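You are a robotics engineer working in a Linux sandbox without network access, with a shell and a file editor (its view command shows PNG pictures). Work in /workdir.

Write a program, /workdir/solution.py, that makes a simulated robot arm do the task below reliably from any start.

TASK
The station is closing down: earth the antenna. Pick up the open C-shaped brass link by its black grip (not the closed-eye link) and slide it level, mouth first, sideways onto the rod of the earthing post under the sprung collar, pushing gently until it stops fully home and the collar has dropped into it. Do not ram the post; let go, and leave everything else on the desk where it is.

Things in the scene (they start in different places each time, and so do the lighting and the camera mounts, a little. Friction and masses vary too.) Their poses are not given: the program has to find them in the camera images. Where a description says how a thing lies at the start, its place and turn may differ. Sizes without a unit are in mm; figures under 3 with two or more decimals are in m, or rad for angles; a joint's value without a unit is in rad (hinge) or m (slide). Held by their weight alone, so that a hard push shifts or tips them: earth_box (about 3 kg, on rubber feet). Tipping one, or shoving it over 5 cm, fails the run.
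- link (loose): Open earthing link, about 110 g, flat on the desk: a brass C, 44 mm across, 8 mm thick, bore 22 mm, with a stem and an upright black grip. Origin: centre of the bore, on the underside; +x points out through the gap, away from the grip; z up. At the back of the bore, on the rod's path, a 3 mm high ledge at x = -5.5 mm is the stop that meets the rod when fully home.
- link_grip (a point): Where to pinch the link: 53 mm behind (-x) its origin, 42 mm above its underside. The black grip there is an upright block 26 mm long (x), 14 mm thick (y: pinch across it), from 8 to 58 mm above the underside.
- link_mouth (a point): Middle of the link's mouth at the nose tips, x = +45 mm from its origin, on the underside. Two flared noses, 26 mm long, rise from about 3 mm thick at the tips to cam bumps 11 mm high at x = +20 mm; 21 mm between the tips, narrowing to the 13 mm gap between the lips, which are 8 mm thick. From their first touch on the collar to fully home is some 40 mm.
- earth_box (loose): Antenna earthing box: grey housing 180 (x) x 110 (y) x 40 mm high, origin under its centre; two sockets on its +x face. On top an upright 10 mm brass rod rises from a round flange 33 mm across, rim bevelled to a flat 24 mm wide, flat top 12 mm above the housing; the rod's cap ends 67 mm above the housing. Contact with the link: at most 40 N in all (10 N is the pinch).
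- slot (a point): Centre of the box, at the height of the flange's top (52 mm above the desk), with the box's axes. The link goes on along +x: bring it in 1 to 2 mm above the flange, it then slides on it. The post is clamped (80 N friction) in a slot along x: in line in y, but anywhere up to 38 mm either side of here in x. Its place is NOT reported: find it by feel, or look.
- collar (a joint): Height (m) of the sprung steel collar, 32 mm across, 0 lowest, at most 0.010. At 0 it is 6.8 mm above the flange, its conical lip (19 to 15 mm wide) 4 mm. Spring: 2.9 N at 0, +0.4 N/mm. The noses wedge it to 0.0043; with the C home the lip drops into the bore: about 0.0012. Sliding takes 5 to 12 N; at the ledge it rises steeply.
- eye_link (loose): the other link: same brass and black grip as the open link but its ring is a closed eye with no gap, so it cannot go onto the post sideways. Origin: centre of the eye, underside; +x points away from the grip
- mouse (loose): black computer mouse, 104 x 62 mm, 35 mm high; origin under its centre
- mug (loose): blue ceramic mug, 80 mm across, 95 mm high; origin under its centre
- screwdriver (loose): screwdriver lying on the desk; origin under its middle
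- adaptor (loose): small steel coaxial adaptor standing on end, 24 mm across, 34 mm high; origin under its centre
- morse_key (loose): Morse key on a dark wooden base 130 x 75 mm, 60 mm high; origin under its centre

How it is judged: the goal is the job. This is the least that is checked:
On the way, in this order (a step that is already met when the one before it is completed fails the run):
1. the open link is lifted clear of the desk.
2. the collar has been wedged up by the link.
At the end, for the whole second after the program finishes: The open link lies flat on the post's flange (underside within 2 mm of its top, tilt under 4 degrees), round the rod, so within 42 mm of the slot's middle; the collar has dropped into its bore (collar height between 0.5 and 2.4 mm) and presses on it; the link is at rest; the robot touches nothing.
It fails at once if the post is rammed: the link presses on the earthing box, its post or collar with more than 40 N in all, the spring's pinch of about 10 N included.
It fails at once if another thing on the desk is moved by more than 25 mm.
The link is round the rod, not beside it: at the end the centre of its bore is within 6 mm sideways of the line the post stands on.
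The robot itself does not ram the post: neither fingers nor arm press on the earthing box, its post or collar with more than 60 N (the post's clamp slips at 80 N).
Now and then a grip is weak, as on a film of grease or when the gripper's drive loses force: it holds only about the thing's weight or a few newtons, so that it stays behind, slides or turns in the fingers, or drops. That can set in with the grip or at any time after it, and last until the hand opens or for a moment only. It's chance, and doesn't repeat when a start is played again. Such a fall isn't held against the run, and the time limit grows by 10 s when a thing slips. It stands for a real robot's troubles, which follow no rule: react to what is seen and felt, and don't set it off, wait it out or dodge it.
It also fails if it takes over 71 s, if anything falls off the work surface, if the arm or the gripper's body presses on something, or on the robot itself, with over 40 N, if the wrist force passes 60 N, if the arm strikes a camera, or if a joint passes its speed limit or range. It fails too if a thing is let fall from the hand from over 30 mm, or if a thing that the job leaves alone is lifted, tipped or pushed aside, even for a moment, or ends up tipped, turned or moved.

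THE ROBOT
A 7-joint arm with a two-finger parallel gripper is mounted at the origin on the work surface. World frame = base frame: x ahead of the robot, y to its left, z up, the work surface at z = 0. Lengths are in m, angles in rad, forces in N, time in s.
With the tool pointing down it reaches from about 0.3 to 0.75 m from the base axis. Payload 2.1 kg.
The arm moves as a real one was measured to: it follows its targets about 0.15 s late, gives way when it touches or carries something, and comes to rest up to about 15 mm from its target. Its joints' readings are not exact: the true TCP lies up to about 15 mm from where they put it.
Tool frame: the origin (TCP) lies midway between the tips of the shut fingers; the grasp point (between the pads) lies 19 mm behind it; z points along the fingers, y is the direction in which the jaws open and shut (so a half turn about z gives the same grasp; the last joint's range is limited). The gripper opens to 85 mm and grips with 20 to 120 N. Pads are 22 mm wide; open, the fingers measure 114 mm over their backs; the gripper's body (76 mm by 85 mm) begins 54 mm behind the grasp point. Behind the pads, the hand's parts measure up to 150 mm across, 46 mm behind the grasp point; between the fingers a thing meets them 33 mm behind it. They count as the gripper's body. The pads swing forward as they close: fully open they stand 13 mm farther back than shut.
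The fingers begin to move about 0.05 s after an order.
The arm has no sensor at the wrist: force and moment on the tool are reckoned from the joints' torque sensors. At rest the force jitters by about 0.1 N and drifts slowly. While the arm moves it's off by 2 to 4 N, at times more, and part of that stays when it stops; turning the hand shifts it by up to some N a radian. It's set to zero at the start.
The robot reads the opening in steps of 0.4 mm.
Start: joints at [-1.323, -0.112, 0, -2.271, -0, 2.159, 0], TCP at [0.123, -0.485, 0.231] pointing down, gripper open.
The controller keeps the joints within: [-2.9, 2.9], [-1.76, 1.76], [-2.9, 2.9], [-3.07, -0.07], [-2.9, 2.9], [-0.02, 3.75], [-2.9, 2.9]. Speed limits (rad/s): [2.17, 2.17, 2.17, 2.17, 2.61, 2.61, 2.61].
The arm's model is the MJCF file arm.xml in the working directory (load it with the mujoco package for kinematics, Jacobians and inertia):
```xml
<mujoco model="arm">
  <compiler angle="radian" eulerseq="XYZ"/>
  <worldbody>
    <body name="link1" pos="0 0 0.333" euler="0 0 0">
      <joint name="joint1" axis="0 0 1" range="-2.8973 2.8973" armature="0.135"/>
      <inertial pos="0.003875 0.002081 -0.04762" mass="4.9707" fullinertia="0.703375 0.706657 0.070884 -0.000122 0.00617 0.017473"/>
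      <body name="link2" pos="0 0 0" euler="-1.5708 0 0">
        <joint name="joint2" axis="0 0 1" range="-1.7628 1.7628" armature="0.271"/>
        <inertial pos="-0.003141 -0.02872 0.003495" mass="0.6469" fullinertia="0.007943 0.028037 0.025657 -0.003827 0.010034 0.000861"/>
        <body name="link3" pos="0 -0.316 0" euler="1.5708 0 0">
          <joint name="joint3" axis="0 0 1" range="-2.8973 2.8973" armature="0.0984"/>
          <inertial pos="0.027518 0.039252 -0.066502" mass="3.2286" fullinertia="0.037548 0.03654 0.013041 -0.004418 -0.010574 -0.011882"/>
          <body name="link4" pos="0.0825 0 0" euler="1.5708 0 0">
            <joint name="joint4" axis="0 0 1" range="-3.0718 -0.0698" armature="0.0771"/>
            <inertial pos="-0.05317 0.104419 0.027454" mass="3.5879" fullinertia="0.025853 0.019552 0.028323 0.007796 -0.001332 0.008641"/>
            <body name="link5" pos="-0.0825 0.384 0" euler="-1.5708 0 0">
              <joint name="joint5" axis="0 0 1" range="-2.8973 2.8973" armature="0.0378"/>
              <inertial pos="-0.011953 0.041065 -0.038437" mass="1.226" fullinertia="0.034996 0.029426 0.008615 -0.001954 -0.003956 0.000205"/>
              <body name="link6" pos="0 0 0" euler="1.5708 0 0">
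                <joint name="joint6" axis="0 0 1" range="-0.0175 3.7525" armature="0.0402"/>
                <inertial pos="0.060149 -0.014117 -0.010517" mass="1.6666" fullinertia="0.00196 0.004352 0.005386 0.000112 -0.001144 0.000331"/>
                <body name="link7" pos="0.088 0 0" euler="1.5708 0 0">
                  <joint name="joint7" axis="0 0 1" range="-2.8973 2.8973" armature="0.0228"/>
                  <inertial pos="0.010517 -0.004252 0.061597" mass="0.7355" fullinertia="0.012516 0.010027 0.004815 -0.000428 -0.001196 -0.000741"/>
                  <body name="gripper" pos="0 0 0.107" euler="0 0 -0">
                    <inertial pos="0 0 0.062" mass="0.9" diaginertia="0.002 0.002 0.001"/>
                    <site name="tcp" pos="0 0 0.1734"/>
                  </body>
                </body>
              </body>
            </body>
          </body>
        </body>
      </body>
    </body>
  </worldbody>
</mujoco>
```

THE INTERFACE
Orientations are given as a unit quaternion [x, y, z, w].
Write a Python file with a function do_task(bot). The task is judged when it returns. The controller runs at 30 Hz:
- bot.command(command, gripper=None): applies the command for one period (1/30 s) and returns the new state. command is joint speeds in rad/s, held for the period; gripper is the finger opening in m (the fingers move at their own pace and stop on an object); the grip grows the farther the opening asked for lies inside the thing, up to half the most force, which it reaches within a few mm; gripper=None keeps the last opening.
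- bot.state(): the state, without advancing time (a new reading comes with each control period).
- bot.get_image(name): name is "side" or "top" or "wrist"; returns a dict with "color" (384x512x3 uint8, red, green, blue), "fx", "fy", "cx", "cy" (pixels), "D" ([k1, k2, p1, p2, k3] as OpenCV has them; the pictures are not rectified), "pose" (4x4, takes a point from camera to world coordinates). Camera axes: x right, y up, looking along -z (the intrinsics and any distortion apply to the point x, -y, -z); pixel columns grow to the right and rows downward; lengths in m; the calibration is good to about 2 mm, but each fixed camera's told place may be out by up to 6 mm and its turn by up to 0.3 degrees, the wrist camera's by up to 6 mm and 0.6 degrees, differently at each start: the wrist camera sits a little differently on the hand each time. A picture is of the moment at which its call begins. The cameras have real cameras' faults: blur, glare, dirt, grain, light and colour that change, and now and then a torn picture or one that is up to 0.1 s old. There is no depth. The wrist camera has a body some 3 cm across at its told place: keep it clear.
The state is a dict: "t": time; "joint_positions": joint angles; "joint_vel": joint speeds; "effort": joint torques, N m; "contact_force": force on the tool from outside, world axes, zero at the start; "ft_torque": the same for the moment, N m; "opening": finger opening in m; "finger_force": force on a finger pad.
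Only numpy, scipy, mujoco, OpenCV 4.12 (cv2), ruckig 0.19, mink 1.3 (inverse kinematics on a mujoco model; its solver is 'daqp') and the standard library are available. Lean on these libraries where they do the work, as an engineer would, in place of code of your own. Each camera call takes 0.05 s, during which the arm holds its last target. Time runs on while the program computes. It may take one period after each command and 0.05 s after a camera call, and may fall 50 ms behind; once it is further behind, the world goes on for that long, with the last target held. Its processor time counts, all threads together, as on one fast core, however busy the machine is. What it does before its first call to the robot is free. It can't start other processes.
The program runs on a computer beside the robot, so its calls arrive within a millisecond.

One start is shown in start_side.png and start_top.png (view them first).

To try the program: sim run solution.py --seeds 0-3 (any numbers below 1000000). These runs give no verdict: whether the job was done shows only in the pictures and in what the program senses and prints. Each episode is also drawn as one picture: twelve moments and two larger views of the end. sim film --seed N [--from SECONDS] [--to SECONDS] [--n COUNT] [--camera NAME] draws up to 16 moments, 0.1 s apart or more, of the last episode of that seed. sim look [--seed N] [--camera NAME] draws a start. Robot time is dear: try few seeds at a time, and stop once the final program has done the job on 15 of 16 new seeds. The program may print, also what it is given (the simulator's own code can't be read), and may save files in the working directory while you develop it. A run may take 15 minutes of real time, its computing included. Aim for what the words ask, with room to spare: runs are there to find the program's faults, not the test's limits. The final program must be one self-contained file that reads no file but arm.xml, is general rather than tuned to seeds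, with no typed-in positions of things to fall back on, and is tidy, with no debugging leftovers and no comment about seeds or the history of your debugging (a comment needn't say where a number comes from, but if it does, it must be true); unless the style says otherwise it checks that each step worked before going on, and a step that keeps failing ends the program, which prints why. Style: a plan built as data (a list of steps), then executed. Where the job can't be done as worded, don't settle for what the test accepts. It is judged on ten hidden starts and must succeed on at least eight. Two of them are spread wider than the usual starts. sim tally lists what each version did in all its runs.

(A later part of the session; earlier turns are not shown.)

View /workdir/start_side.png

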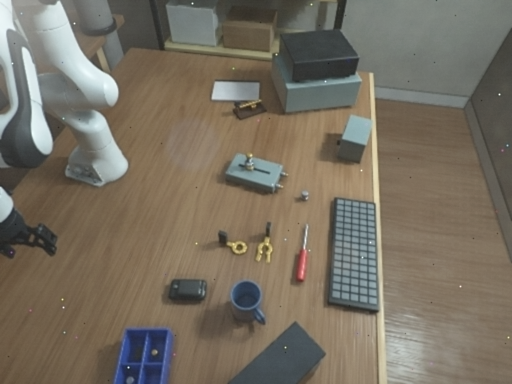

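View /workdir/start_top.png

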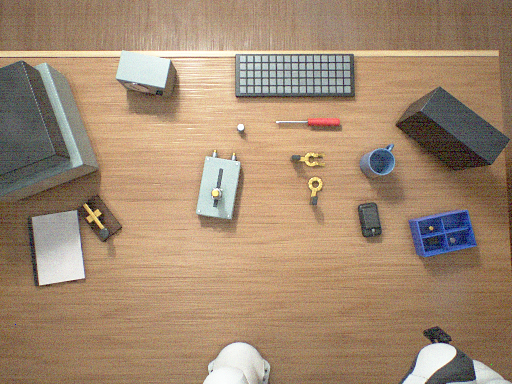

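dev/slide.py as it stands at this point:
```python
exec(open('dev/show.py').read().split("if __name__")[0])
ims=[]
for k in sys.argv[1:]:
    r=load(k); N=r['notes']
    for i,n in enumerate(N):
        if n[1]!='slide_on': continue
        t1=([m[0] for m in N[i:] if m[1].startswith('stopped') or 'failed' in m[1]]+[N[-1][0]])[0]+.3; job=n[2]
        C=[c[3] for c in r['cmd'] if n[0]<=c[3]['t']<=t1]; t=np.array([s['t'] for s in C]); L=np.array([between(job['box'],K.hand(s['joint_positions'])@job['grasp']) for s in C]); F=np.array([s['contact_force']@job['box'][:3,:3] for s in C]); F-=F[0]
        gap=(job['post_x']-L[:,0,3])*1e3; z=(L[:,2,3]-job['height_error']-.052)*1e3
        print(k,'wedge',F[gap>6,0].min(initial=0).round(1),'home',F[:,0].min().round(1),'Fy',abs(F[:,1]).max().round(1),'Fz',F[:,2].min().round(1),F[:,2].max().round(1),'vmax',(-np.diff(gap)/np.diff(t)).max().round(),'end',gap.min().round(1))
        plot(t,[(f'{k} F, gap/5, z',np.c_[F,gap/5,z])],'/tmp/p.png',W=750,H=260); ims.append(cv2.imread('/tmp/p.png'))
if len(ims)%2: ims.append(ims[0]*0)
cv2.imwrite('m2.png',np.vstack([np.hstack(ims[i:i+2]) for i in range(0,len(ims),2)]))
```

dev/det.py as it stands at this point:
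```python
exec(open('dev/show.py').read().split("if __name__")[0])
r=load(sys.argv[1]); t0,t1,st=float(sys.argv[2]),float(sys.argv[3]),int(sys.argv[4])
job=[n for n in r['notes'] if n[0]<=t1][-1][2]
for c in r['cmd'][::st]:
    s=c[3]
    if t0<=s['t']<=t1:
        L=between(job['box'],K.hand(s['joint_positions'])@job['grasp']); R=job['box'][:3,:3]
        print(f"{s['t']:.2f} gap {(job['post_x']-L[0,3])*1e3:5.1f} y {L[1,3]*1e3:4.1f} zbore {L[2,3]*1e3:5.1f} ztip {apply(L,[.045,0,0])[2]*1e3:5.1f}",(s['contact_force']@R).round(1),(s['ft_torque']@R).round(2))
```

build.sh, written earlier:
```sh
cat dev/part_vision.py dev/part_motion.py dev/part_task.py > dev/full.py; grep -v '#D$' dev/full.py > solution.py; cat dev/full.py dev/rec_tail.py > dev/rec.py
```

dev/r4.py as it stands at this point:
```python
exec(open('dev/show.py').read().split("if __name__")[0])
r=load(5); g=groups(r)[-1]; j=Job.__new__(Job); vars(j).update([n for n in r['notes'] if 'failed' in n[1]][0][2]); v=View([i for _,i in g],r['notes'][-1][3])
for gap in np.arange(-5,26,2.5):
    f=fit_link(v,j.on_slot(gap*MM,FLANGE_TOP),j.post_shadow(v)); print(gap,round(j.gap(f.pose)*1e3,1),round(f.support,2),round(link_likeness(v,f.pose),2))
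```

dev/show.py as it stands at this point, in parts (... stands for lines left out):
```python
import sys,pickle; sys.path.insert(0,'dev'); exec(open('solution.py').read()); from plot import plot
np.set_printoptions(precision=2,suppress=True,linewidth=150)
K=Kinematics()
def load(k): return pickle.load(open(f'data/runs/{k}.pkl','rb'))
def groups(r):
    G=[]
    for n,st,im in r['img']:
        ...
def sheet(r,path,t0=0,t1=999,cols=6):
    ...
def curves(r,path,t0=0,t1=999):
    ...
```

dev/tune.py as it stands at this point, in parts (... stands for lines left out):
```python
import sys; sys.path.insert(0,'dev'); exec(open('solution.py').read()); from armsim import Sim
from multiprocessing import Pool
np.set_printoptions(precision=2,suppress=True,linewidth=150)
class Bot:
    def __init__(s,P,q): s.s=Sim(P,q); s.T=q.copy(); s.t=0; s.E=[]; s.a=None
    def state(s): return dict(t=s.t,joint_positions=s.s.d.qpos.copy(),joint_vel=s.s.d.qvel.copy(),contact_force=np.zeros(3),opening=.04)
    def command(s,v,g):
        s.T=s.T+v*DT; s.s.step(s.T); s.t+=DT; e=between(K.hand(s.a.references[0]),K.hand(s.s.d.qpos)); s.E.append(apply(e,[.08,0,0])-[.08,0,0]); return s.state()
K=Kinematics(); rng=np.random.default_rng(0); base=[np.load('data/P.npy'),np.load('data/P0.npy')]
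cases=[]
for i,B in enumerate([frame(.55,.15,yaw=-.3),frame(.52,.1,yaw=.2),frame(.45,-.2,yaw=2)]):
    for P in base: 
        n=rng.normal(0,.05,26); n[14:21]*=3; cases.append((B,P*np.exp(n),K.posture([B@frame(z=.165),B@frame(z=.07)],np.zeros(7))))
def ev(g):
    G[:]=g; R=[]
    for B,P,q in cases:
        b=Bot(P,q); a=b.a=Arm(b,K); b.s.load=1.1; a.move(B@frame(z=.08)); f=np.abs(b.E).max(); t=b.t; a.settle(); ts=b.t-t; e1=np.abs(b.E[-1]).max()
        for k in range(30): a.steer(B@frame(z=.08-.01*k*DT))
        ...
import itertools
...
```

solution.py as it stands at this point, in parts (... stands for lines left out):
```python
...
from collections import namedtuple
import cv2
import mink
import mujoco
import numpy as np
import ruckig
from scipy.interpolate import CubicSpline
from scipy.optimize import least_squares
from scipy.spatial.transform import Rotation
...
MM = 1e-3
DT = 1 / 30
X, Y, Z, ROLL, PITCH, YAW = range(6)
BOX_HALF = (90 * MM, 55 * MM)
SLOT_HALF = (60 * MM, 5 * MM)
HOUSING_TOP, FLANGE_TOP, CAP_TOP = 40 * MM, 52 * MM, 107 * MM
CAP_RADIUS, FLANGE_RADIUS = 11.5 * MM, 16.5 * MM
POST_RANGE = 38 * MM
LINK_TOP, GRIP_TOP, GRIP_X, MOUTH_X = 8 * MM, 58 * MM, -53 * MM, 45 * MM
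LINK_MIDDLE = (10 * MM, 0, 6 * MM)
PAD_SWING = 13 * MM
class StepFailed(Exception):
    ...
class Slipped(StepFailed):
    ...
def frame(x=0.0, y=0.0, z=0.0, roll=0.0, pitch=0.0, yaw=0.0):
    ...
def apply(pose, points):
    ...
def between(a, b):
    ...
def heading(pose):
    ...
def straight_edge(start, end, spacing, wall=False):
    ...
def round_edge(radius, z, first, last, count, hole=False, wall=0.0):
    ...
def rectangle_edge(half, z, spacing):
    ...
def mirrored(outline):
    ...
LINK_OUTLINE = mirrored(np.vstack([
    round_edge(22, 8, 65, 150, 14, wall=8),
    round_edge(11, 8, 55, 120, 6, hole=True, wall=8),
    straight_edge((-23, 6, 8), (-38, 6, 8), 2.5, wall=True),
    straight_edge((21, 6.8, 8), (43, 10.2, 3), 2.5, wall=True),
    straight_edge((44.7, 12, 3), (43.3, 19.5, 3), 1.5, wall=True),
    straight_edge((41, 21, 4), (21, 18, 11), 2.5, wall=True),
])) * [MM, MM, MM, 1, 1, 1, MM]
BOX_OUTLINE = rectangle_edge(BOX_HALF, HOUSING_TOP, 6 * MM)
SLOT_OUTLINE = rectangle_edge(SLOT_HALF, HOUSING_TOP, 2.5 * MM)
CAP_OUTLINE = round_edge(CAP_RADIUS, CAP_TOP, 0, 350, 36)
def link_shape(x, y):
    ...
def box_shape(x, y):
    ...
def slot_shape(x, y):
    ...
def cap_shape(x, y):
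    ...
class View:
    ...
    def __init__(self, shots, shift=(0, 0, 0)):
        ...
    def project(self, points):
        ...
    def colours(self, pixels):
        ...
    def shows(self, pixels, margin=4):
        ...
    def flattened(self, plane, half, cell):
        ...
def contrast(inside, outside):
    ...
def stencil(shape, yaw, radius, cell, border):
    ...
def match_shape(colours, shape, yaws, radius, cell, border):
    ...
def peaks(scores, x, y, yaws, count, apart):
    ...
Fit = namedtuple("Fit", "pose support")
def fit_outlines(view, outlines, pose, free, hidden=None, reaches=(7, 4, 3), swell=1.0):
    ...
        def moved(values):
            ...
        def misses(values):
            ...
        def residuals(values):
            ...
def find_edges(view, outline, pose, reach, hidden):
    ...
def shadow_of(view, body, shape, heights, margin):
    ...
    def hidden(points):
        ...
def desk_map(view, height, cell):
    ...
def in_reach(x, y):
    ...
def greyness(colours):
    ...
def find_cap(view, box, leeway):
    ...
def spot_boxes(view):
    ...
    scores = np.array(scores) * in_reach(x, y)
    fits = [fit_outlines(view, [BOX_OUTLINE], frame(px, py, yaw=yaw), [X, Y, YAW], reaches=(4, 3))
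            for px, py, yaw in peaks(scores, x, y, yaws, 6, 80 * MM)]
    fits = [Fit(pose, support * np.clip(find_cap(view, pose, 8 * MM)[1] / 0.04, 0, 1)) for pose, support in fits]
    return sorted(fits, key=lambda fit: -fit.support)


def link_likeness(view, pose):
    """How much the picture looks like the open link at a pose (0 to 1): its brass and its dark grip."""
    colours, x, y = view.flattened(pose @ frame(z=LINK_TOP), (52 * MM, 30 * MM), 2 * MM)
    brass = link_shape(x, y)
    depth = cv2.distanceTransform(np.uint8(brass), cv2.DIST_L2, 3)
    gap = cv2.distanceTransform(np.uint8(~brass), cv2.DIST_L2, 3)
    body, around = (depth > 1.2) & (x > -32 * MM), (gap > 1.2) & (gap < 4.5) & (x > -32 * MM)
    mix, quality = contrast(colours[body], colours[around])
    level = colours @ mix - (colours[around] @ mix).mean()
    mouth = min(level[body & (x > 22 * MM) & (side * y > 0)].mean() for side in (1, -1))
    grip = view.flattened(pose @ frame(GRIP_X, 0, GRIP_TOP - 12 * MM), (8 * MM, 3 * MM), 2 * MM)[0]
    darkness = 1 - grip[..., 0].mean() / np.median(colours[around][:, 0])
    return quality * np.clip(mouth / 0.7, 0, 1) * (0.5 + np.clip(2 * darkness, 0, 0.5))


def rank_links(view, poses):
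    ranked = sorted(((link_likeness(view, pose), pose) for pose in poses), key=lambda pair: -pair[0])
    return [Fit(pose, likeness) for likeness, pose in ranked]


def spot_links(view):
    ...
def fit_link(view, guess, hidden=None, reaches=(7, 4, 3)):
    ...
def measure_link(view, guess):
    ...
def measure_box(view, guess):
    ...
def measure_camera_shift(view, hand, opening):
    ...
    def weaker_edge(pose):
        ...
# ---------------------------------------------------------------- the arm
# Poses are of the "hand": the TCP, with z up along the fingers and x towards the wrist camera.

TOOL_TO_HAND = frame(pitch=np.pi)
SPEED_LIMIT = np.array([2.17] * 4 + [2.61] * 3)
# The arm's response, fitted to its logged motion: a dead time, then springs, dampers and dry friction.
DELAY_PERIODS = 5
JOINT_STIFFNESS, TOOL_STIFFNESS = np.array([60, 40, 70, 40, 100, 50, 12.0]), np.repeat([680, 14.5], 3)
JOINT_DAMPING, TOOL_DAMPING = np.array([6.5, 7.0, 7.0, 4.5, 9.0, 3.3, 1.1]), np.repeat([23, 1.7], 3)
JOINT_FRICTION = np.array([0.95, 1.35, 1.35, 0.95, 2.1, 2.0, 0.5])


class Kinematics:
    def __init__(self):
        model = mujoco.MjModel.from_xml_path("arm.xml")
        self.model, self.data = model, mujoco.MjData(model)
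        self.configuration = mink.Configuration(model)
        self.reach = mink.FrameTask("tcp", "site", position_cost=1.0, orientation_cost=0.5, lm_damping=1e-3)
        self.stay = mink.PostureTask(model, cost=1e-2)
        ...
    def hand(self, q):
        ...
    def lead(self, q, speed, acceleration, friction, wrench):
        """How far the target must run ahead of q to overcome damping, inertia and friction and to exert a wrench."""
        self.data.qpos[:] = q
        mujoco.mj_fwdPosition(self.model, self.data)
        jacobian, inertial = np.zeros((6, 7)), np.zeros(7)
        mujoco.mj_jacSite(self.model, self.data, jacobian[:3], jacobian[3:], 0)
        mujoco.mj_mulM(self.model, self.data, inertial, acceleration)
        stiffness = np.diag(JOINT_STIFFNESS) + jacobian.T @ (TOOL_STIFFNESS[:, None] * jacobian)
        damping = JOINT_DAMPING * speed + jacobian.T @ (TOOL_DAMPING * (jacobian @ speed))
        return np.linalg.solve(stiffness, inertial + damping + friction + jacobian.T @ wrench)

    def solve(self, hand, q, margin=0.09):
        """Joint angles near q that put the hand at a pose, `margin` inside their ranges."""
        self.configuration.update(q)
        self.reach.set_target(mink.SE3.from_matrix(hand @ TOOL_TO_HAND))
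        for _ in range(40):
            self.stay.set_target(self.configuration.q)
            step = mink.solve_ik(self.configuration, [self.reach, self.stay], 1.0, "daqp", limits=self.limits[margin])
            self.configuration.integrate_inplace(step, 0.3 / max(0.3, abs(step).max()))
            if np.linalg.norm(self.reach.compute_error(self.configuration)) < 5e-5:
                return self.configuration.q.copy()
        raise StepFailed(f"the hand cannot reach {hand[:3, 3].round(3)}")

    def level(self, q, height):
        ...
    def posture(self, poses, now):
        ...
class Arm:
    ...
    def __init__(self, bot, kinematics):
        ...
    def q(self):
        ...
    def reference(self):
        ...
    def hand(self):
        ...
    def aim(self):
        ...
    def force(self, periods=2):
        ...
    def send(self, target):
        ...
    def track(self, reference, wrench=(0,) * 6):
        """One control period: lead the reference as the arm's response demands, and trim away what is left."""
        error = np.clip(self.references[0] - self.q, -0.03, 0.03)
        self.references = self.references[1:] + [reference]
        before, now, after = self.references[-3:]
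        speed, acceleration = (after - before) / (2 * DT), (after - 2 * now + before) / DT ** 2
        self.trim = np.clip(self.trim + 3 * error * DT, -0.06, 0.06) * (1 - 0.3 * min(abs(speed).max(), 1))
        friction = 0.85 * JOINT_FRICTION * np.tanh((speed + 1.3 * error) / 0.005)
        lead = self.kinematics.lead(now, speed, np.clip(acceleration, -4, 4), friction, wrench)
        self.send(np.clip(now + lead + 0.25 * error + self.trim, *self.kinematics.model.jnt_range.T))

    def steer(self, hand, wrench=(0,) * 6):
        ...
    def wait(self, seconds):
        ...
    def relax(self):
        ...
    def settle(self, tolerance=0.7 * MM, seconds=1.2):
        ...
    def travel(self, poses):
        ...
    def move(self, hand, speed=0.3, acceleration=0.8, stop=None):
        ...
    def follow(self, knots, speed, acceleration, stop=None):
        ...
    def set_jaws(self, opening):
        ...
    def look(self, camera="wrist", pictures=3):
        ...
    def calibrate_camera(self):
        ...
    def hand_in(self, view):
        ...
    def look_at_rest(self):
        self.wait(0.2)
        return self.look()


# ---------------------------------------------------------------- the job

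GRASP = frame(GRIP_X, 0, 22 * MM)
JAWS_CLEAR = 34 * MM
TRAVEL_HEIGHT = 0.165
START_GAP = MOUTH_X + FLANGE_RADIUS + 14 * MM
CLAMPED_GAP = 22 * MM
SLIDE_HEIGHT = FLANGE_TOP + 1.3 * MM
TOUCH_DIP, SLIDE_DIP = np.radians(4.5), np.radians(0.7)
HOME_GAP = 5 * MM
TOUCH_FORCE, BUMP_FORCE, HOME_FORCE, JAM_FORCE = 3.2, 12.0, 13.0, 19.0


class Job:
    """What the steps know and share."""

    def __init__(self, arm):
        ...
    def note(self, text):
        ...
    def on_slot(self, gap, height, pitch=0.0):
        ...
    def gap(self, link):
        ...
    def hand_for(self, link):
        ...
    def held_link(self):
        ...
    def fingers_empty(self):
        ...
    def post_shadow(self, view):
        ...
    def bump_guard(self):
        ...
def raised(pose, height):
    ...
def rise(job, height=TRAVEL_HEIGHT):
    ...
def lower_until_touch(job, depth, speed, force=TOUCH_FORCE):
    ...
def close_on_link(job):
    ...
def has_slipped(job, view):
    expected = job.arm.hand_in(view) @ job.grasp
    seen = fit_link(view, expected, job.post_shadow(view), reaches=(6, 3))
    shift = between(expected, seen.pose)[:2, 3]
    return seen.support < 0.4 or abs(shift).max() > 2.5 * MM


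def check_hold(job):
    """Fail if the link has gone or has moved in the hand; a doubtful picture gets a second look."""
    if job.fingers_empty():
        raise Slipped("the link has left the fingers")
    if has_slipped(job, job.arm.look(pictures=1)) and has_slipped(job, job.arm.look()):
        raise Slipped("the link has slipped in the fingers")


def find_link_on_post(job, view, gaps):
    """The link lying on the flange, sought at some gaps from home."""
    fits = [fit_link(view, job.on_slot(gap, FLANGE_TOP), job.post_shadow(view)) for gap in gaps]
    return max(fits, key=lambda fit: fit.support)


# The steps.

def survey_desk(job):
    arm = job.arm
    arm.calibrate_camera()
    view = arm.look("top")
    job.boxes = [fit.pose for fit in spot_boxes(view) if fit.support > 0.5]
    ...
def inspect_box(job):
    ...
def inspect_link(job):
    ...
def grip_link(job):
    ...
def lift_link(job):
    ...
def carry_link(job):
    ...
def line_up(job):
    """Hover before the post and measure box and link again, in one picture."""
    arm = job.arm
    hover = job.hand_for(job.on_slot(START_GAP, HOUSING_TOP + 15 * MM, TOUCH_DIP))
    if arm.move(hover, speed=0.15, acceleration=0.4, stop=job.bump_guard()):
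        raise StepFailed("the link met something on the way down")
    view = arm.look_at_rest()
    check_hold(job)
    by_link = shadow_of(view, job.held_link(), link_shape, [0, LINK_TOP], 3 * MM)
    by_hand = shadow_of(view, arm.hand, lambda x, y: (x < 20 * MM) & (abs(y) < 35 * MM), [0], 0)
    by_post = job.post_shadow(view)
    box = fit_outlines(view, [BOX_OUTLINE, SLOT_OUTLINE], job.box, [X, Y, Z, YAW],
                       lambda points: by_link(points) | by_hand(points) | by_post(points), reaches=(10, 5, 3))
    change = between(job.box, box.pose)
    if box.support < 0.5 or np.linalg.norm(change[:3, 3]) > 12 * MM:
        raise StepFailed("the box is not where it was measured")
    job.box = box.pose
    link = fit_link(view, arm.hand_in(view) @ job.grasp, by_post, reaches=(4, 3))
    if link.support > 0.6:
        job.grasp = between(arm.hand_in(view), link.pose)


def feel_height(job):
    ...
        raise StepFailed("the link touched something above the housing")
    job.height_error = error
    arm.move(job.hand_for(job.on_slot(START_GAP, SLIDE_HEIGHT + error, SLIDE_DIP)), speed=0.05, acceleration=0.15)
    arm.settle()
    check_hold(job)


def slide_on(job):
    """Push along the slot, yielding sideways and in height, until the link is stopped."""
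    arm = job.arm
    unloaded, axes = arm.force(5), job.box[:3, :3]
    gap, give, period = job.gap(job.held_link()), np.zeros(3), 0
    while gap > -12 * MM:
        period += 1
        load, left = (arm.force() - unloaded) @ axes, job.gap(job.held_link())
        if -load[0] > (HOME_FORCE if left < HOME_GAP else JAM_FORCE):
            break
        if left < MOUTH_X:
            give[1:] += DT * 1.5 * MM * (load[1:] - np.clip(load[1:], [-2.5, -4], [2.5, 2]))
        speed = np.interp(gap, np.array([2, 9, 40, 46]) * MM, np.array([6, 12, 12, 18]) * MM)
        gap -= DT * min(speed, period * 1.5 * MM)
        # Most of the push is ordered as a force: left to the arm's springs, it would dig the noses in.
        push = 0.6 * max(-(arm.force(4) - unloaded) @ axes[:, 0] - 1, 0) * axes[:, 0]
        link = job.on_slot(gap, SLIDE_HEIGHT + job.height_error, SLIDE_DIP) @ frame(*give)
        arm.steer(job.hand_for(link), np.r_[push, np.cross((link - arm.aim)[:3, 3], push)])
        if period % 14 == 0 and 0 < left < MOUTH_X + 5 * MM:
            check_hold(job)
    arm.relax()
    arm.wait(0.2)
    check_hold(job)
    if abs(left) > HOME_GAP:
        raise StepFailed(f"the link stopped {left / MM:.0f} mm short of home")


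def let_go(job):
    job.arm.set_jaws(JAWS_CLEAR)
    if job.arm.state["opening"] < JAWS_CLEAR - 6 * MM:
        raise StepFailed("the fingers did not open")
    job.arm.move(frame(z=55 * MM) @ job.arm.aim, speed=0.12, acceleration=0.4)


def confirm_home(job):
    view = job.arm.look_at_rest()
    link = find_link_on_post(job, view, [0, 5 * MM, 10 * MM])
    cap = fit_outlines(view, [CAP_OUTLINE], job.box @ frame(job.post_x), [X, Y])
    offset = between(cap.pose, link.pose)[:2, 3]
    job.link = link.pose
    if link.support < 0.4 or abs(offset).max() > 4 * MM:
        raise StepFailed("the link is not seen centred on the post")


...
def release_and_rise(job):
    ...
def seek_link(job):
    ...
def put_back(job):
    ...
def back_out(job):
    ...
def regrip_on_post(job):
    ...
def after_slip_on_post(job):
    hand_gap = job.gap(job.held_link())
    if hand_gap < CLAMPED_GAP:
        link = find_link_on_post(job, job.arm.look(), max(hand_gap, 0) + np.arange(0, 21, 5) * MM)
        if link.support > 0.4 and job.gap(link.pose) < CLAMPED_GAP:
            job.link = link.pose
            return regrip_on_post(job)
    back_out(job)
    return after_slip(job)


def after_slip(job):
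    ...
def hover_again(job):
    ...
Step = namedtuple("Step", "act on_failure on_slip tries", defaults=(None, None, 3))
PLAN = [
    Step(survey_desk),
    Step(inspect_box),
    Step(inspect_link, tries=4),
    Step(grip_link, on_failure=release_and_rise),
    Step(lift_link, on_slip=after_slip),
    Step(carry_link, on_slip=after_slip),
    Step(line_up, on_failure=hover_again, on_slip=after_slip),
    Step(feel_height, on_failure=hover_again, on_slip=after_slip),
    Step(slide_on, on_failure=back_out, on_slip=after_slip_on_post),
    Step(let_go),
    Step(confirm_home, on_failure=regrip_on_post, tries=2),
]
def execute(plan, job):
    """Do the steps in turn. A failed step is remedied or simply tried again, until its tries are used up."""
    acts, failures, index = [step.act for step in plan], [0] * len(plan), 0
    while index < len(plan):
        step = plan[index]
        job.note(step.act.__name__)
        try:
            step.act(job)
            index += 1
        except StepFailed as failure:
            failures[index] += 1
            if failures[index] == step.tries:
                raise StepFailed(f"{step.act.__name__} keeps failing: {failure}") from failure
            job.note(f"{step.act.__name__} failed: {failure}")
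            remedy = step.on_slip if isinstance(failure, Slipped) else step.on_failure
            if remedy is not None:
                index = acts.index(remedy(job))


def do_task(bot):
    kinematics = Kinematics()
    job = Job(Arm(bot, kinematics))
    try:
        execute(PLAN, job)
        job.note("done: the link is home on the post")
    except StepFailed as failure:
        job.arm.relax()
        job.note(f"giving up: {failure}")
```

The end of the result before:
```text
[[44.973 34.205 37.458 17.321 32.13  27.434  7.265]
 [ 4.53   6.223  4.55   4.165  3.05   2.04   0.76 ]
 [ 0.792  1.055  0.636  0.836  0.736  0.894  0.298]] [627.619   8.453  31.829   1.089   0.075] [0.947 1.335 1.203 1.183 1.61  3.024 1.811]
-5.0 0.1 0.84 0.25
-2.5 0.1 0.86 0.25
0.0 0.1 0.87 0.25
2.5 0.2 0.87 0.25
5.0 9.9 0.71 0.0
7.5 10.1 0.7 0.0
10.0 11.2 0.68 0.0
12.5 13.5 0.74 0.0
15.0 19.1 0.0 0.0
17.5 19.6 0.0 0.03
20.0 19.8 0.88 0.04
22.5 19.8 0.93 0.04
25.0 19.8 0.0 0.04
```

```bash
cd /workdir; cat > dev/ed.py <<'E'
def edit(p,*pairs):
    p='/workdir/dev/part_'+p+'.py'; s=open(p).read()
    for a,b in pairs:
        if isinstance(a,tuple): i=s.index(a[0]); j=s.index(a[1],i) if a[1] else len(s); s=s[:i]+b+s[j:]
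        else:
            assert a in s,a
            s=s.replace(a,b)
    open(p,'w').write(s)
E
PYTHONPATH=dev python - <<'E'
from ed import edit
edit('vision',
(("def link_likeness","def rank_links"),'''def link_regions(x, y):
    """Masks, on a 2 mm grid, of what is surely the link's brass and of what is surely beside it."""
    brass = link_shape(x, y)
    depth, gap = (cv2.distanceTransform(np.uint8(mask), cv2.DIST_L2, 3) for mask in (brass, ~brass))
    clear_of_grip = x > -32 * MM
    return (depth > 1.2) & clear_of_grip, (gap > 1.2) & (gap < 4.5) & clear_of_grip


def link_likeness(view, pose):
    """How much the picture looks like the open link at a pose (0 to 1): its brass, both noses, its dark grip."""
    colours, x, y = view.flattened(pose @ frame(z=LINK_TOP), (52 * MM, 30 * MM), 2 * MM)
    body, around = link_regions(x, y)
    mix, quality = contrast(colours[body], colours[around])
    level = colours @ mix - (colours[around] @ mix).mean()
    mouth = min(level[body & (x > 22 * MM) & (side * y > 0)].mean() for side in (1, -1))
    grip = view.flattened(pose @ frame(GRIP_X, 0, GRIP_TOP - 12 * MM), (8 * MM, 3 * MM), 2 * MM)[0]
    darkness = 1 - grip[..., 0].mean() / np.median(colours[around][:, 0])
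    return quality * np.clip(mouth / 0.7, 0, 1) * (0.5 + np.clip(2 * darkness, 0, 0.5))


def scan_along_link(view, guess, hidden):
    """Move a guess along the link's length, which its edges alone fix poorly, to where the brass fits best."""
    plane = guess @ frame(z=LINK_TOP)
    colours, x, y = view.flattened(plane, (64 * MM, 30 * MM), 2 * MM)
    visible = ~hidden(apply(plane, np.dstack([x, y, 0 * x]).reshape(-1, 3))).reshape(x.shape)
    regions = link_regions(x, y)

    def quality(cells):
        return contrast(*(colours[np.roll(region, cells, axis=1) & visible] for region in regions))[1]

    return guess @ frame(2 * MM * max(range(-9, 4), key=quality))


'''))
edit('motion',
(("JOINT_STIFFNESS, TOOL","class Kinematics"),'''JOINT_STIFFNESS, FLANGE_STIFFNESS = np.array([45, 34, 38, 19, 32, 27, 8.0]), np.repeat([630, 8.5], 3)
JOINT_DAMPING, FLANGE_DAMPING = np.array([4.5, 6.2, 4.6, 4.2, 3.0, 2.0, 0.8]), np.repeat([32, 1.1], 3)
JOINT_FRICTION = np.array([0.8, 1.05, 0.63, 0.85, 0.74, 0.9, 0.31])


'''),
(("        jacobian, inertial =","    def solve("),'''        flange, tcp, inertial = np.zeros((6, 7)), np.zeros((6, 7)), np.zeros(7)
        mujoco.mj_jacBody(self.model, self.data, flange[:3], flange[3:], self.model.body("gripper").id)
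        mujoco.mj_jacSite(self.model, self.data, tcp[:3], tcp[3:], 0)
        mujoco.mj_mulM(self.model, self.data, inertial, acceleration)
        stiffness = np.diag(JOINT_STIFFNESS) + flange.T @ (FLANGE_STIFFNESS[:, None] * flange)
        damping = JOINT_DAMPING * speed + flange.T @ (FLANGE_DAMPING * (flange @ speed))
        return np.linalg.solve(stiffness, inertial + damping + friction + tcp.T @ wrench)

'''))
E
sh dev/build.sh
cat > dev/r4.py <<'E'
exec(open('dev/show.py').read().split("if __name__")[0])
import time
for k in sys.argv[1:]:
  r=load(k); res=[]
  for g in groups(r):
    t=g[0][0]['t']; n=[n for n in r['notes'] if n[0]<=t+.01][-1]; j=Job.__new__(Job); vars(j).update(n[2])
    if j.grasp is None or g[0][0]['finger_force']<10: continue
    v=View([i for _,i in g],n[3]); L=K.hand(g[0][0]['joint_positions'])@j.grasp; o=[]
    for d in (0,5,10,15):
        t0=time.process_time(); s=scan_along_link(v,L@frame(d*MM),j.post_shadow(v)); f=fit_link(v,s,j.post_shadow(v),(6,3)); dt=time.process_time()-t0; o.append((between(L,s)[0,3]*1e3,between(L,f.pose)[0,3]*1e3))
    res.append(np.ravel(o))
  res=np.array(res); print(k,round(dt,3),res.min(0),res.max(0))
E
python dev/r4.py 1 2 3 4 5
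sed -e 's/self.trim + 3 \* error/self.trim + G[1] * error/; s/0.85 \* JOINT_FRICTION/G[2] * JOINT_FRICTION/; s/speed + 1.3 \* error) \/ 0.005/speed + G[4] * error) \/ G[3]/; s/0.25 \* error/G[0] * error/' solution.py > /tmp/sol_t.py; echo 'G=[0]*6' >> /tmp/sol_t.py
sed -i "s#open('solution.py')#open('/tmp/sol_t.py')#; s#np.load('data/P0.npy')#np.load('data/P4.npy'),np.load('data/P3.npy')#; s/normal(0,.05,26)/normal(0,.05,27)/; s/for kp in (0,.25) for ki in (1.5,3) for ff in (.7,.9) for eps,lam in .*/for kp in (.25,.5) for ki in (3,4) for ff in (.85,1) for eps,lam in ((.005,1.3),(.005,2.5),(.003,1))]/" dev/tune.py;  OMP_NUM_THREADS=1 python dev/tune.py
```

```text
1 0.029 [-2.   -0.85 -1.   -0.81 -2.   -0.85 -1.   -0.81] [4.   5.17 5.   5.19 4.   5.17 5.   5.19]
2 0.022 [-2.   -2.46 -1.   -2.4  -2.   -2.46 -1.   -2.4 ] [2.   0.58 3.   0.58 2.   0.58 3.   0.58]
3 0.029 [-0.   -1.86 -1.   -1.89 -0.   -1.86 -1.   -1.89] [2.   0.81 3.   0.81 2.   0.81 3.   0.81]
4 0.026 [-2.   -0.1  -1.   -0.17 -2.   -0.1  -1.   -0.17] [2.   1.32 1.   1.33 2.   1.32 1.   1.33]
5 0.025 [-4.   -4.05 -3.   -4.03 -4.   -4.05 -3.   -4.03] [0.   0.59 1.   0.58 0.   0.59 1.   0.58]
[0.25, 3, 0.85, 0.005, 1.3, 1] [5.02 0.73 0.61 0.55 1.2  1.35 1.52] [6.78 1.6  0.7  0.69 2.09 3.04 2.52]
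[0.25, 3, 0.85, 0.005, 2.5, 1] [5.02 0.44 0.6  0.56 0.99 1.03 1.12] [6.78 0.77 0.7  0.68 1.84 2.18 1.93]
[0.25, 3, 0.85, 0.003, 1, 1] [4.98 0.82 0.59 0.55 1.03 1.17 1.3 ] [6.71 1.53 0.69 0.66 2.13 2.31 2.38]
[0.25, 3, 1, 0.005, 1.3, 1] [5.56 0.95 0.62 0.61 0.76 1.07 1.33] [7.2  1.6  0.7  0.68 1.23 2.64 2.42]
[0.25, 3, 1, 0.005, 2.5, 1] [5.56 0.52 0.6  0.6  0.66 0.91 0.84] [7.2  0.8  0.7  0.69 1.44 1.88 1.27]
[0.25, 3, 1, 0.003, 1, 1] [5.51 0.76 0.61 0.62 0.75 1.01 0.99] [7.11 1.63 0.72 0.69 1.58 2.15 1.56]
[0.25, 4, 0.85, 0.005, 1.3, 1] [4.93 0.77 0.58 0.55 1.26 1.43 1.56] [6.62 1.17 0.67 0.66 2.   3.04 2.64]
[0.25, 4, 0.85, 0.005, 2.5, 1] [4.93 0.44 0.51 0.53 0.95 1.1  1.09] [6.62 0.67 0.68 0.69 1.93 2.16 1.96]
[0.25, 4, 0.85, 0.003, 1, 1] [4.89 0.68 0.61 0.55 1.1  1.14 1.28] [6.54 1.17 0.69 0.68 1.78 1.85 2.52]
[0.25, 4, 1, 0.005, 1.3, 1] [5.46 0.84 0.56 0.62 0.86 1.22 1.2 ] [7.04 1.07 0.7  0.68 1.92 2.46 1.91]
[0.25, 4, 1, 0.005, 2.5, 1] [5.46 0.61 0.57 0.57 0.74 1.07 0.77] [7.04 1.27 0.68 0.67 1.64 2.06 1.22]
[0.25, 4, 1, 0.003, 1, 1] [5.41 0.71 0.55 0.6  0.85 1.12 1.12] [6.97 1.1  0.7  0.68 1.54 2.11 1.69]
[0.5, 3, 0.85, 0.005, 1.3, 1] [4.69 0.73 0.63 0.59 1.13 1.31 1.22] [6.29 1.37 0.68 0.68 1.85 2.58 2.22]
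[0.5, 3, 0.85, 0.005, 2.5, 1] [4.69 0.45 0.47 0.55 0.88 1.04 0.91] [6.29 0.9  0.66 0.65 1.74 1.93 1.53]
[0.5, 3, 0.85, 0.003, 1, 1] [4.65 0.6  0.46 0.56 0.96 1.19 1.11] [6.21 0.83 0.7  0.67 1.93 1.98 1.88]
[0.5, 3, 1, 0.005, 1.3, 1] [5.21 0.64 0.49 0.61 0.68 1.15 1.02] [6.72 1.57 0.68 0.7  1.4  2.06 1.54]
[0.5, 3, 1, 0.005, 2.5, 1] [5.21 0.5  0.55 0.56 0.62 0.82 0.82] [6.72 1.27 0.68 0.63 0.92 1.48 1.47]
[0.5, 3, 1, 0.003, 1, 1] [5.15 0.63 0.58 0.56 0.81 1.   0.93] [6.63 1.4  0.69 0.69 1.7  2.09 1.49]
[0.5, 4, 0.85, 0.005, 1.3, 1] [4.63 0.67 0.55 0.56 1.13 1.35 1.36] [6.19 1.33 0.85 0.67 1.98 2.58 2.1 ]
[0.5, 4, 0.85, 0.005, 2.5, 1] [4.63 0.52 0.5  0.55 0.95 1.03 1.06] [6.19 1.   0.67 0.68 1.57 1.99 1.99]
[0.5, 4, 0.85, 0.003, 1, 1] [4.59 0.55 0.49 0.54 1.03 1.16 1.17] [6.11 1.23 0.64 0.68 1.88 2.2  2.07]
[0.5, 4, 1, 0.005, 1.3, 1] [5.14 0.67 0.5  0.54 0.83 1.17 0.95] [6.62 1.13 0.69 0.65 1.73 2.12 1.43]
[0.5, 4, 1, 0.005, 2.5, 1] [5.14 0.8  0.54 0.55 0.71 0.87 0.76] [6.62 2.4  0.73 0.67 1.04 1.45 1.33]
[0.5, 4, 1, 0.003, 1, 1] [5.09 0.59 0.53 0.51 0.76 1.15 0.98] [6.52 1.1  0.67 0.62 1.41 2.48 1.67]
```

```bash
cd /workdir; PYTHONPATH=dev python - <<'E'
from ed import edit
edit('motion',("0.85 * JOINT_FRICTION * np.tanh((speed + 1.3 * error)","0.92 * JOINT_FRICTION * np.tanh((speed + 2.5 * error)"),("0.25 * error","0.35 * error"))
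edit('task',
("GRASP = frame(GRIP_X, 0, 22 * MM)","GRASP = frame(GRIP_X, 0, 16 * MM)  # low on the grip, so that the push has little leverage to twist it"),
("3.2, 12.0, 13.0, 19.0","3.2, 12.0, 11.0, 20.0"),
('''    expected = job.arm.hand_in(view) @ job.grasp
    seen = fit_link(view, expected, job.post_shadow(view), reaches=(6, 3))''','''    expected, hidden = job.arm.hand_in(view) @ job.grasp, job.post_shadow(view)
    seen = fit_link(view, scan_along_link(view, expected, hidden), hidden, reaches=(5, 3))'''),
("abs(shift).max() > 2.5 * MM","abs(shift).max() > 3 * MM"),
(("def find_link_on_post","# The steps."),'''def find_link_on_post(job, view, gap):
    """The link lying on the flange, `gap` or somewhat more short of home."""
    hidden = job.post_shadow(view)
    return fit_link(view, scan_along_link(view, job.on_slot(gap, FLANGE_TOP), hidden), hidden, reaches=(5, 3))


'''),
("find_link_on_post(job, view, [0, 5 * MM, 10 * MM])","find_link_on_post(job, view, 0)"),
("max(hand_gap, 0) + np.arange(0, 21, 5) * MM","max(hand_gap, 0)"),
("job.box, [X, Y, Z, YAW],\n","job.box, [X, Y, YAW],\n"),
(("def slide_on","def let_go"),'''def slide_on(job):
    """Push along the slot, yielding sideways and in height, until the ledge stops the link."""
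    arm = job.arm
    unloaded, axes = arm.force(5), job.box[:3, :3]
    gap, give, sliding = job.gap(job.held_link()), np.zeros(3), np.inf
    for period in range(1, round(14 / DT)):
        left = job.gap(job.held_link())
        load = (arm.force(3) - unloaded) @ axes
        resistance = max(-load[0], 0)
        if left < 3 * HOME_GAP:
            sliding = min(sliding, resistance)
        if left < HOME_GAP and resistance > np.clip(sliding + 6, HOME_FORCE, JAM_FORCE):
            arm.relax()
            job.note(f"stopped {left / MM:.1f} give {(give / MM).round(1)} load {load.round(1)}")  #D
            return
        if resistance > JAM_FORCE or left < -2 * HOME_GAP:
            break
        if left < MOUTH_X:
            # A little weight on the flange keeps the push from turning the link in the fingers.
            excess = load[1:] - [0, 0.25 * resistance - 1]
            give[1:] += DT * 1.2 * MM * (excess - np.clip(excess, -2, 2))
        speed = np.interp(gap, np.array([2, 9, 40, 46]) * MM, np.array([7, 13, 13, 18]) * MM)
        gap = max(gap - DT * min(speed, period * 1.5 * MM), left - 6 * MM)
        # Part of the push is ordered as a force, so that the soft arm winds up less and does not lunge.
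        push = 0.5 * max(resistance - 1, 0) * axes[:, 0]
        link = job.on_slot(gap, SLIDE_HEIGHT + job.height_error, SLIDE_DIP) @ frame(*give)
        arm.steer(job.hand_for(link), np.r_[push, np.cross((link - arm.aim)[:3, 3], push)])
        if period % 14 == 0 and HOME_GAP < left < MOUTH_X + 5 * MM:
            check_hold(job)
    arm.relax()
    job.note(f"stopped {left / MM:.1f} give {(give / MM).round(1)} load {load.round(1)}")  #D
    check_hold(job)
    raise StepFailed(f"the slide ended {left / MM:.0f} mm short of home, against {resistance:.0f} N")


'''),
("            remedy = step.on_slip","            job.arm.relax()\n            remedy = step.on_slip"),
)
E
cat > dev/run.sh <<'E'
sim run ${2:-dev/rec.py} --seeds $1 | tee -a data/all.txt | grep -v "s  [a-z_]*$" | grep -v "printed:" | sed 's/(forces.*limit)//' | awk '/shift/{sub(/.*shift/,""); printf "%s;", $0; n=1; next}{if(n)print ""; n=0; print}'
E
sh dev/build.sh; sh dev/run.sh 2,6,9,11 || true; python dev/slide.py 6 7 8 9
```

View /workdir/m2.png

```text
seed 2: ran (54.46 s, 2.26 s of it while the program computed)
  peaks : {'wrist_N': 15.21, 'joint_speed': 0.62}
      4.0 s  box [0.5956 0.1372 0.0067] -0.288 0.99 post [0.0059 0.0007 0.0005] 1.00 cam [-0.0021 -0.0001  0.0003]
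      8.2 s  link [ 0.5409 -0.1908  0.0067] 0.589 0.79 0.84
      9.7 s  closer [1.9 1.7 0. ] 0.73
     11.5 s  grasp [ 0.0545  0.0004 -0.0161] 0.015 0.66 width 0.0131
 [0.1 0. ] 0.72;
     13.6 s  carry_link failed: the link has left the fingers
     19.3 s  link [ 0.4754 -0.2377  0.0067] 0.630 0.80 0.78
     20.8 s  closer [2.4 2.2 0. ] 0.71
     22.6 s  grasp [ 0.0541  0.0004 -0.0162] -0.003 0.65 width 0.0131
 [0.4 1.2] 0.72;
     24.7 s  carry_link failed: the link has left the fingers
     30.2 s  link [ 0.4759 -0.2388  0.0067] 0.638 0.82 0.78
     31.7 s  closer [2.1 2.2 0. ] 0.71
     33.5 s  grasp [ 0.0544  0.0003 -0.0161] -0.007 0.64 width 0.0131
 [ 0.3 -0.1] 0.68; [ 0.2 -0.1] 0.89; [ 0.5 -0. ] 0.90; [ 0.7 -0.1] 0.81;
     41.0 s  box again [-2.2  2.6  0. ] 0.004 0.89
     42.4 s  touch 1.4
 [-0. -0.] 0.82; [-0.6  0. ] 0.76; [-0.8  0.1] 0.89; [-1.1  0.2] 0.89; [-0.4  0.1] 0.78; [0.  0.4] 0.75; [-0.1  0.5] 0.72; [-0.1  0.1] 0.78;
     51.3 s  stopped -3.3 give [ 0.  -0.   0.2] load [-11.3   0.9   1.4]
     53.1 s  final [-1.2  0.2] 0.81 0.78
     53.1 s  done: the link is home on the post
    log 9
seed 6: ran (30.2 s, 0.97 s of it while the program computed)
  peaks : {'wrist_N': 15.96, 'joint_speed': 0.62}
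      3.9 s  box [0.5452 0.2274 0.0063] -0.078 0.97 post [ 0.0348 -0.0003  0.0002] 0.89 cam [-0.0031  0.0012 -0.0042]
      6.8 s  link [ 0.4765 -0.3421  0.0063] 2.548 0.85 0.82
      8.3 s  closer [ 0.5 -1.8 -0. ] 0.79
     10.2 s  grasp [ 0.0543 -0.0011 -0.0164] 0.028 0.69 width 0.0131
 [-0.9  0.2] 0.72; [-0.8  1.1] 0.87; [-0.7  1.4] 0.97; [-0.7  1.1] 0.88;
     16.4 s  box again [-0.9  1.5  0. ] -0.001 0.93
     18.1 s  touch 0.5
 [ 0. -0.] 0.89; [0.3 0. ] 0.82; [0.1 0.1] 0.90; [0.  0.2] 0.94; [0.2 0.5] 0.91; [0.  0.4] 0.83; [-0.5  0.6] 0.71; [-0.5  0.5] 0.71;
     27.1 s  stopped -3.0 give [ 0.  -0.6  0.6] load [-11.3  -1.1   0.6]
     28.9 s  final [-1.7  0.5] 0.91 0.75
     28.9 s  done: the link is home on the post
    log 6
seed 9: ran (31.54 s, 0.97 s of it while the program computed)
  peaks : {'wrist_N': 19.23, 'joint_speed': 0.62}
      4.0 s  box [0.5635 0.2326 0.0025] 0.196 0.98 post [0.0139 0.0013 0.0005] 0.94 cam [-0.0037  0.0004 -0.0012]
      7.8 s  link [ 0.5108 -0.2572  0.0025] 1.241 0.93 0.86
      9.3 s  closer [ 2.3  0.2 -0. ] 0.92
     11.2 s  grasp [ 0.0546 -0.0007 -0.0162] 0.010 0.93 width 0.0131
 [-2.1  0.3] 0.90; [-2.   0.7] 0.94; [-2.2  0.6] 0.91; [-1.8  0.7] 0.83;
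     18.4 s  box again [-1.8  2.5  0. ] 0.002 0.88
     19.6 s  touch 5.0
 [-0.  0.] 0.81; [ 0.6 -0.1] 0.86; [0.5 0.1] 0.85; [0.4 0. ] 0.95; [0.2 0. ] 0.92; [-0.5  0.3] 0.89; [-0.4  0.2] 0.90; [-0.5  0.3] 0.92; [-0.9  0.1] 0.89; [-1.1  0.1] 0.84;
     28.5 s  stopped -4.6 give [ 0.   0.1 -0.6] load [-11.8   0.5   0. ]
     30.2 s  final [-1.3 -0.9] 0.81 0.89
     30.2 s  done: the link is home on the post
    log 8
seed 11: ran (32.12 s, 0.99 s of it while the program computed)
  peaks : {'wrist_N': 13.8, 'joint_speed': 0.62}
      3.7 s  box [0.622  0.2544 0.0093] -0.327 0.97 post [-0.0279  0.0007  0.0001] 1.00 cam [-0.003  -0.0004  0.0013]
      5.8 s  link [ 0.4679 -0.1981  0.0093] -0.596 0.81 0.85
      9.6 s  closer [-3.   2.2 -0. ] 0.69
     11.5 s  grasp [ 0.052   0.0008 -0.0158] 0.044 0.71 width 0.0131
 [0.8 0. ] 0.68; [0.6 0.4] 0.93; [1.  0.3] 0.90; [0.7 0.1] 0.86;
     18.5 s  box again [-3.4  3.9  0. ] 0.007 0.95
     19.7 s  touch 5.7
 [0.3 0.2] 0.80; [-0.5  0. ] 0.68; [-0.5  0.3] 0.81; [-0.4  0.3] 0.90; [-0.5  0.3] 0.90; [0.1 0.4] 0.89; [0.7 0.5] 0.77; [0.6 0.6] 0.77; [0.3 0.5] 0.76; [-1.9  0.1] 0.78;
     28.9 s  stopped -4.2 give [ 0.  -0.7  0.9] load [-11.2   0.4   0.9]
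     30.7 s  final [-1.  -0.3] 0.83 0.89
     30.7 s  done: the link is home on the post
    log 7
seed 2 drawn, picture: /workdir/pics/film_13_2.png
seed 6 drawn, picture: /workdir/pics/film_13_6.png
seed 9 drawn, picture: /workdir/pics/film_13_9.png
seed 11 drawn, picture: /workdir/pics/film_13_11.png
4 run
6 wedge -19.0 home -19.0 Fy 3.7 Fz -4.7 10.7 vmax 137.0 end -3.2
7 wedge -12.9 home -12.9 Fy 3.2 Fz -1.6 7.2 vmax 118.0 end -4.3
8 wedge -19.5 home -19.5 Fy 4.0 Fz -4.9 14.3 vmax 111.0 end -4.8
9 wedge -17.7 home -17.7 Fy 3.2 Fz -3.6 8.5 vmax 131.0 end -3.6
```

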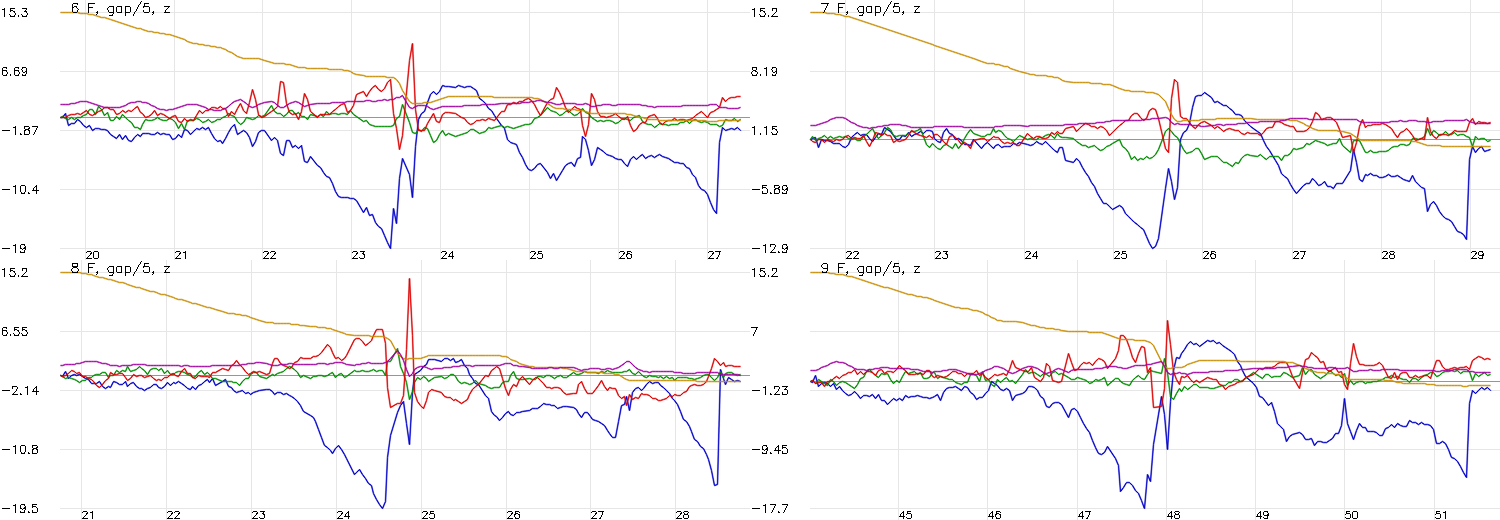

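```bash
cd /workdir; python dev/show.py 9 10 36; python dev/det.py 8 11 13 2 >/dev/null; python - <<'E'
import pickle,numpy as np
for k,(a,b) in ((9,(12.3,13.7)),(9,(23.4,24.7)),(8,(10.9,12.2))):
    r=pickle.load(open(f'data/runs/{k}.pkl','rb'))
    print([(round(c[3]['t'],2),round(c[3]['opening']*1e3,1),round(c[3]['finger_force'])) for c in r['cmd'] if a<c[3]['t']<b])
E
sim film --seed 2 --from 12.3 --to 14 --n 12 --camera side
```

View /workdir/m.png

```text
[-0. -0.  0.]
[(12.31, 13.1, 59), (12.34, 13.1, 59), (12.38, 13.1, 59), (12.46, 13.1, 59), (12.49, 13.1, 59), (12.53, 13.1, 59), (12.56, 13.1, 59), (12.59, 13.1, 59), (12.62, 13.1, 59), (12.66, 13.1, 59), (12.69, 13.1, 59), (12.72, 13.1, 59), (12.76, 13.1, 59), (12.79, 13.1, 59), (12.82, 13.1, 59), (12.86, 13.1, 59), (12.89, 13.1, 59), (12.93, 13.1, 59), (12.96, 13.1, 59), (12.99, 13.1, 59), (13.03, 13.1, 59), (13.06, 13.1, 59), (13.09, 13.1, 59), (13.12, 13.1, 59), (13.16, 13.1, 59), (13.19, 13.5, 25), (13.22, 13.9, 11), (13.26, 13.9, 8), (13.29, 13.9, 5), (13.32, 13.1, 0), (13.36, 7.6, 0), (13.39, 2.4, 0), (13.43, 0.4, 0), (13.46, 0.0, 0), (13.49, 0.0, 0), (13.53, 0.0, 0), (13.56, 0.0, 0), (13.59, 0.0, 0), (13.62, 0.0, 0), (13.66, 0.0, 0), (13.69, 1.6, 0)]
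[(23.41, 13.9, 3), (23.44, 13.9, 3), (23.48, 13.9, 3), (23.56, 13.9, 3), (23.59, 13.9, 3), (23.62, 13.9, 3), (23.66, 13.9, 3), (23.69, 13.9, 3), (23.73, 13.9, 2), (23.76, 13.9, 2), (23.79, 13.9, 2), (23.82, 13.9, 2), (23.86, 13.9, 3), (23.89, 13.9, 3), (23.93, 13.9, 3), (23.96, 13.5, 0), (23.99, 8.0, 0), (24.02, 2.8, 0), (24.06, 0.4, 0), (24.09, 0.0, 0), (24.12, 0.0, 0), (24.16, 0.0, 0), (24.19, 0.0, 0), (24.23, 0.0, 0), (24.26, 0.0, 0), (24.29, 0.0, 0), (24.32, 0.0, 0), (24.36, 0.0, 0), (24.39, 0.0, 0), (24.43, 0.0, 0), (24.46, 0.0, 0), (24.49, 0.0, 0), (24.52, 0.0, 0), (24.56, 0.0, 0), (24.59, 0.0, 0), (24.62, 0.0, 0), (24.66, 0.0, 0), (24.69, 0.0, 0)]
[(10.93, 13.5, 39), (10.96, 13.1, 59), (10.99, 13.1, 59), (11.03, 13.1, 59), (11.21, 13.9, 22), (11.24, 13.9, 18), (11.28, 13.9, 17), (11.31, 13.9, 16), (11.34, 13.9, 16), (11.38, 13.9, 16), (11.41, 13.9, 16), (11.44, 13.9, 16), (11.47, 13.9, 16), (11.51, 13.9, 16), (11.54, 13.9, 16), (11.57, 13.9, 16), (11.61, 13.1, 64), (11.64, 13.1, 62), (11.68, 13.1, 62), (11.71, 13.1, 62), (11.74, 13.1, 62), (11.78, 13.1, 62), (11.81, 13.1, 62), (11.84, 13.1, 62), (11.88, 13.1, 62), (11.91, 13.1, 62), (11.94, 13.1, 62), (11.97, 13.1, 62), (12.01, 13.1, 62), (12.09, 13.1, 62), (12.12, 13.1, 62), (12.16, 13.1, 62), (12.19, 13.1, 62)]
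picture: /workdir/pics/part_1_2.png
```

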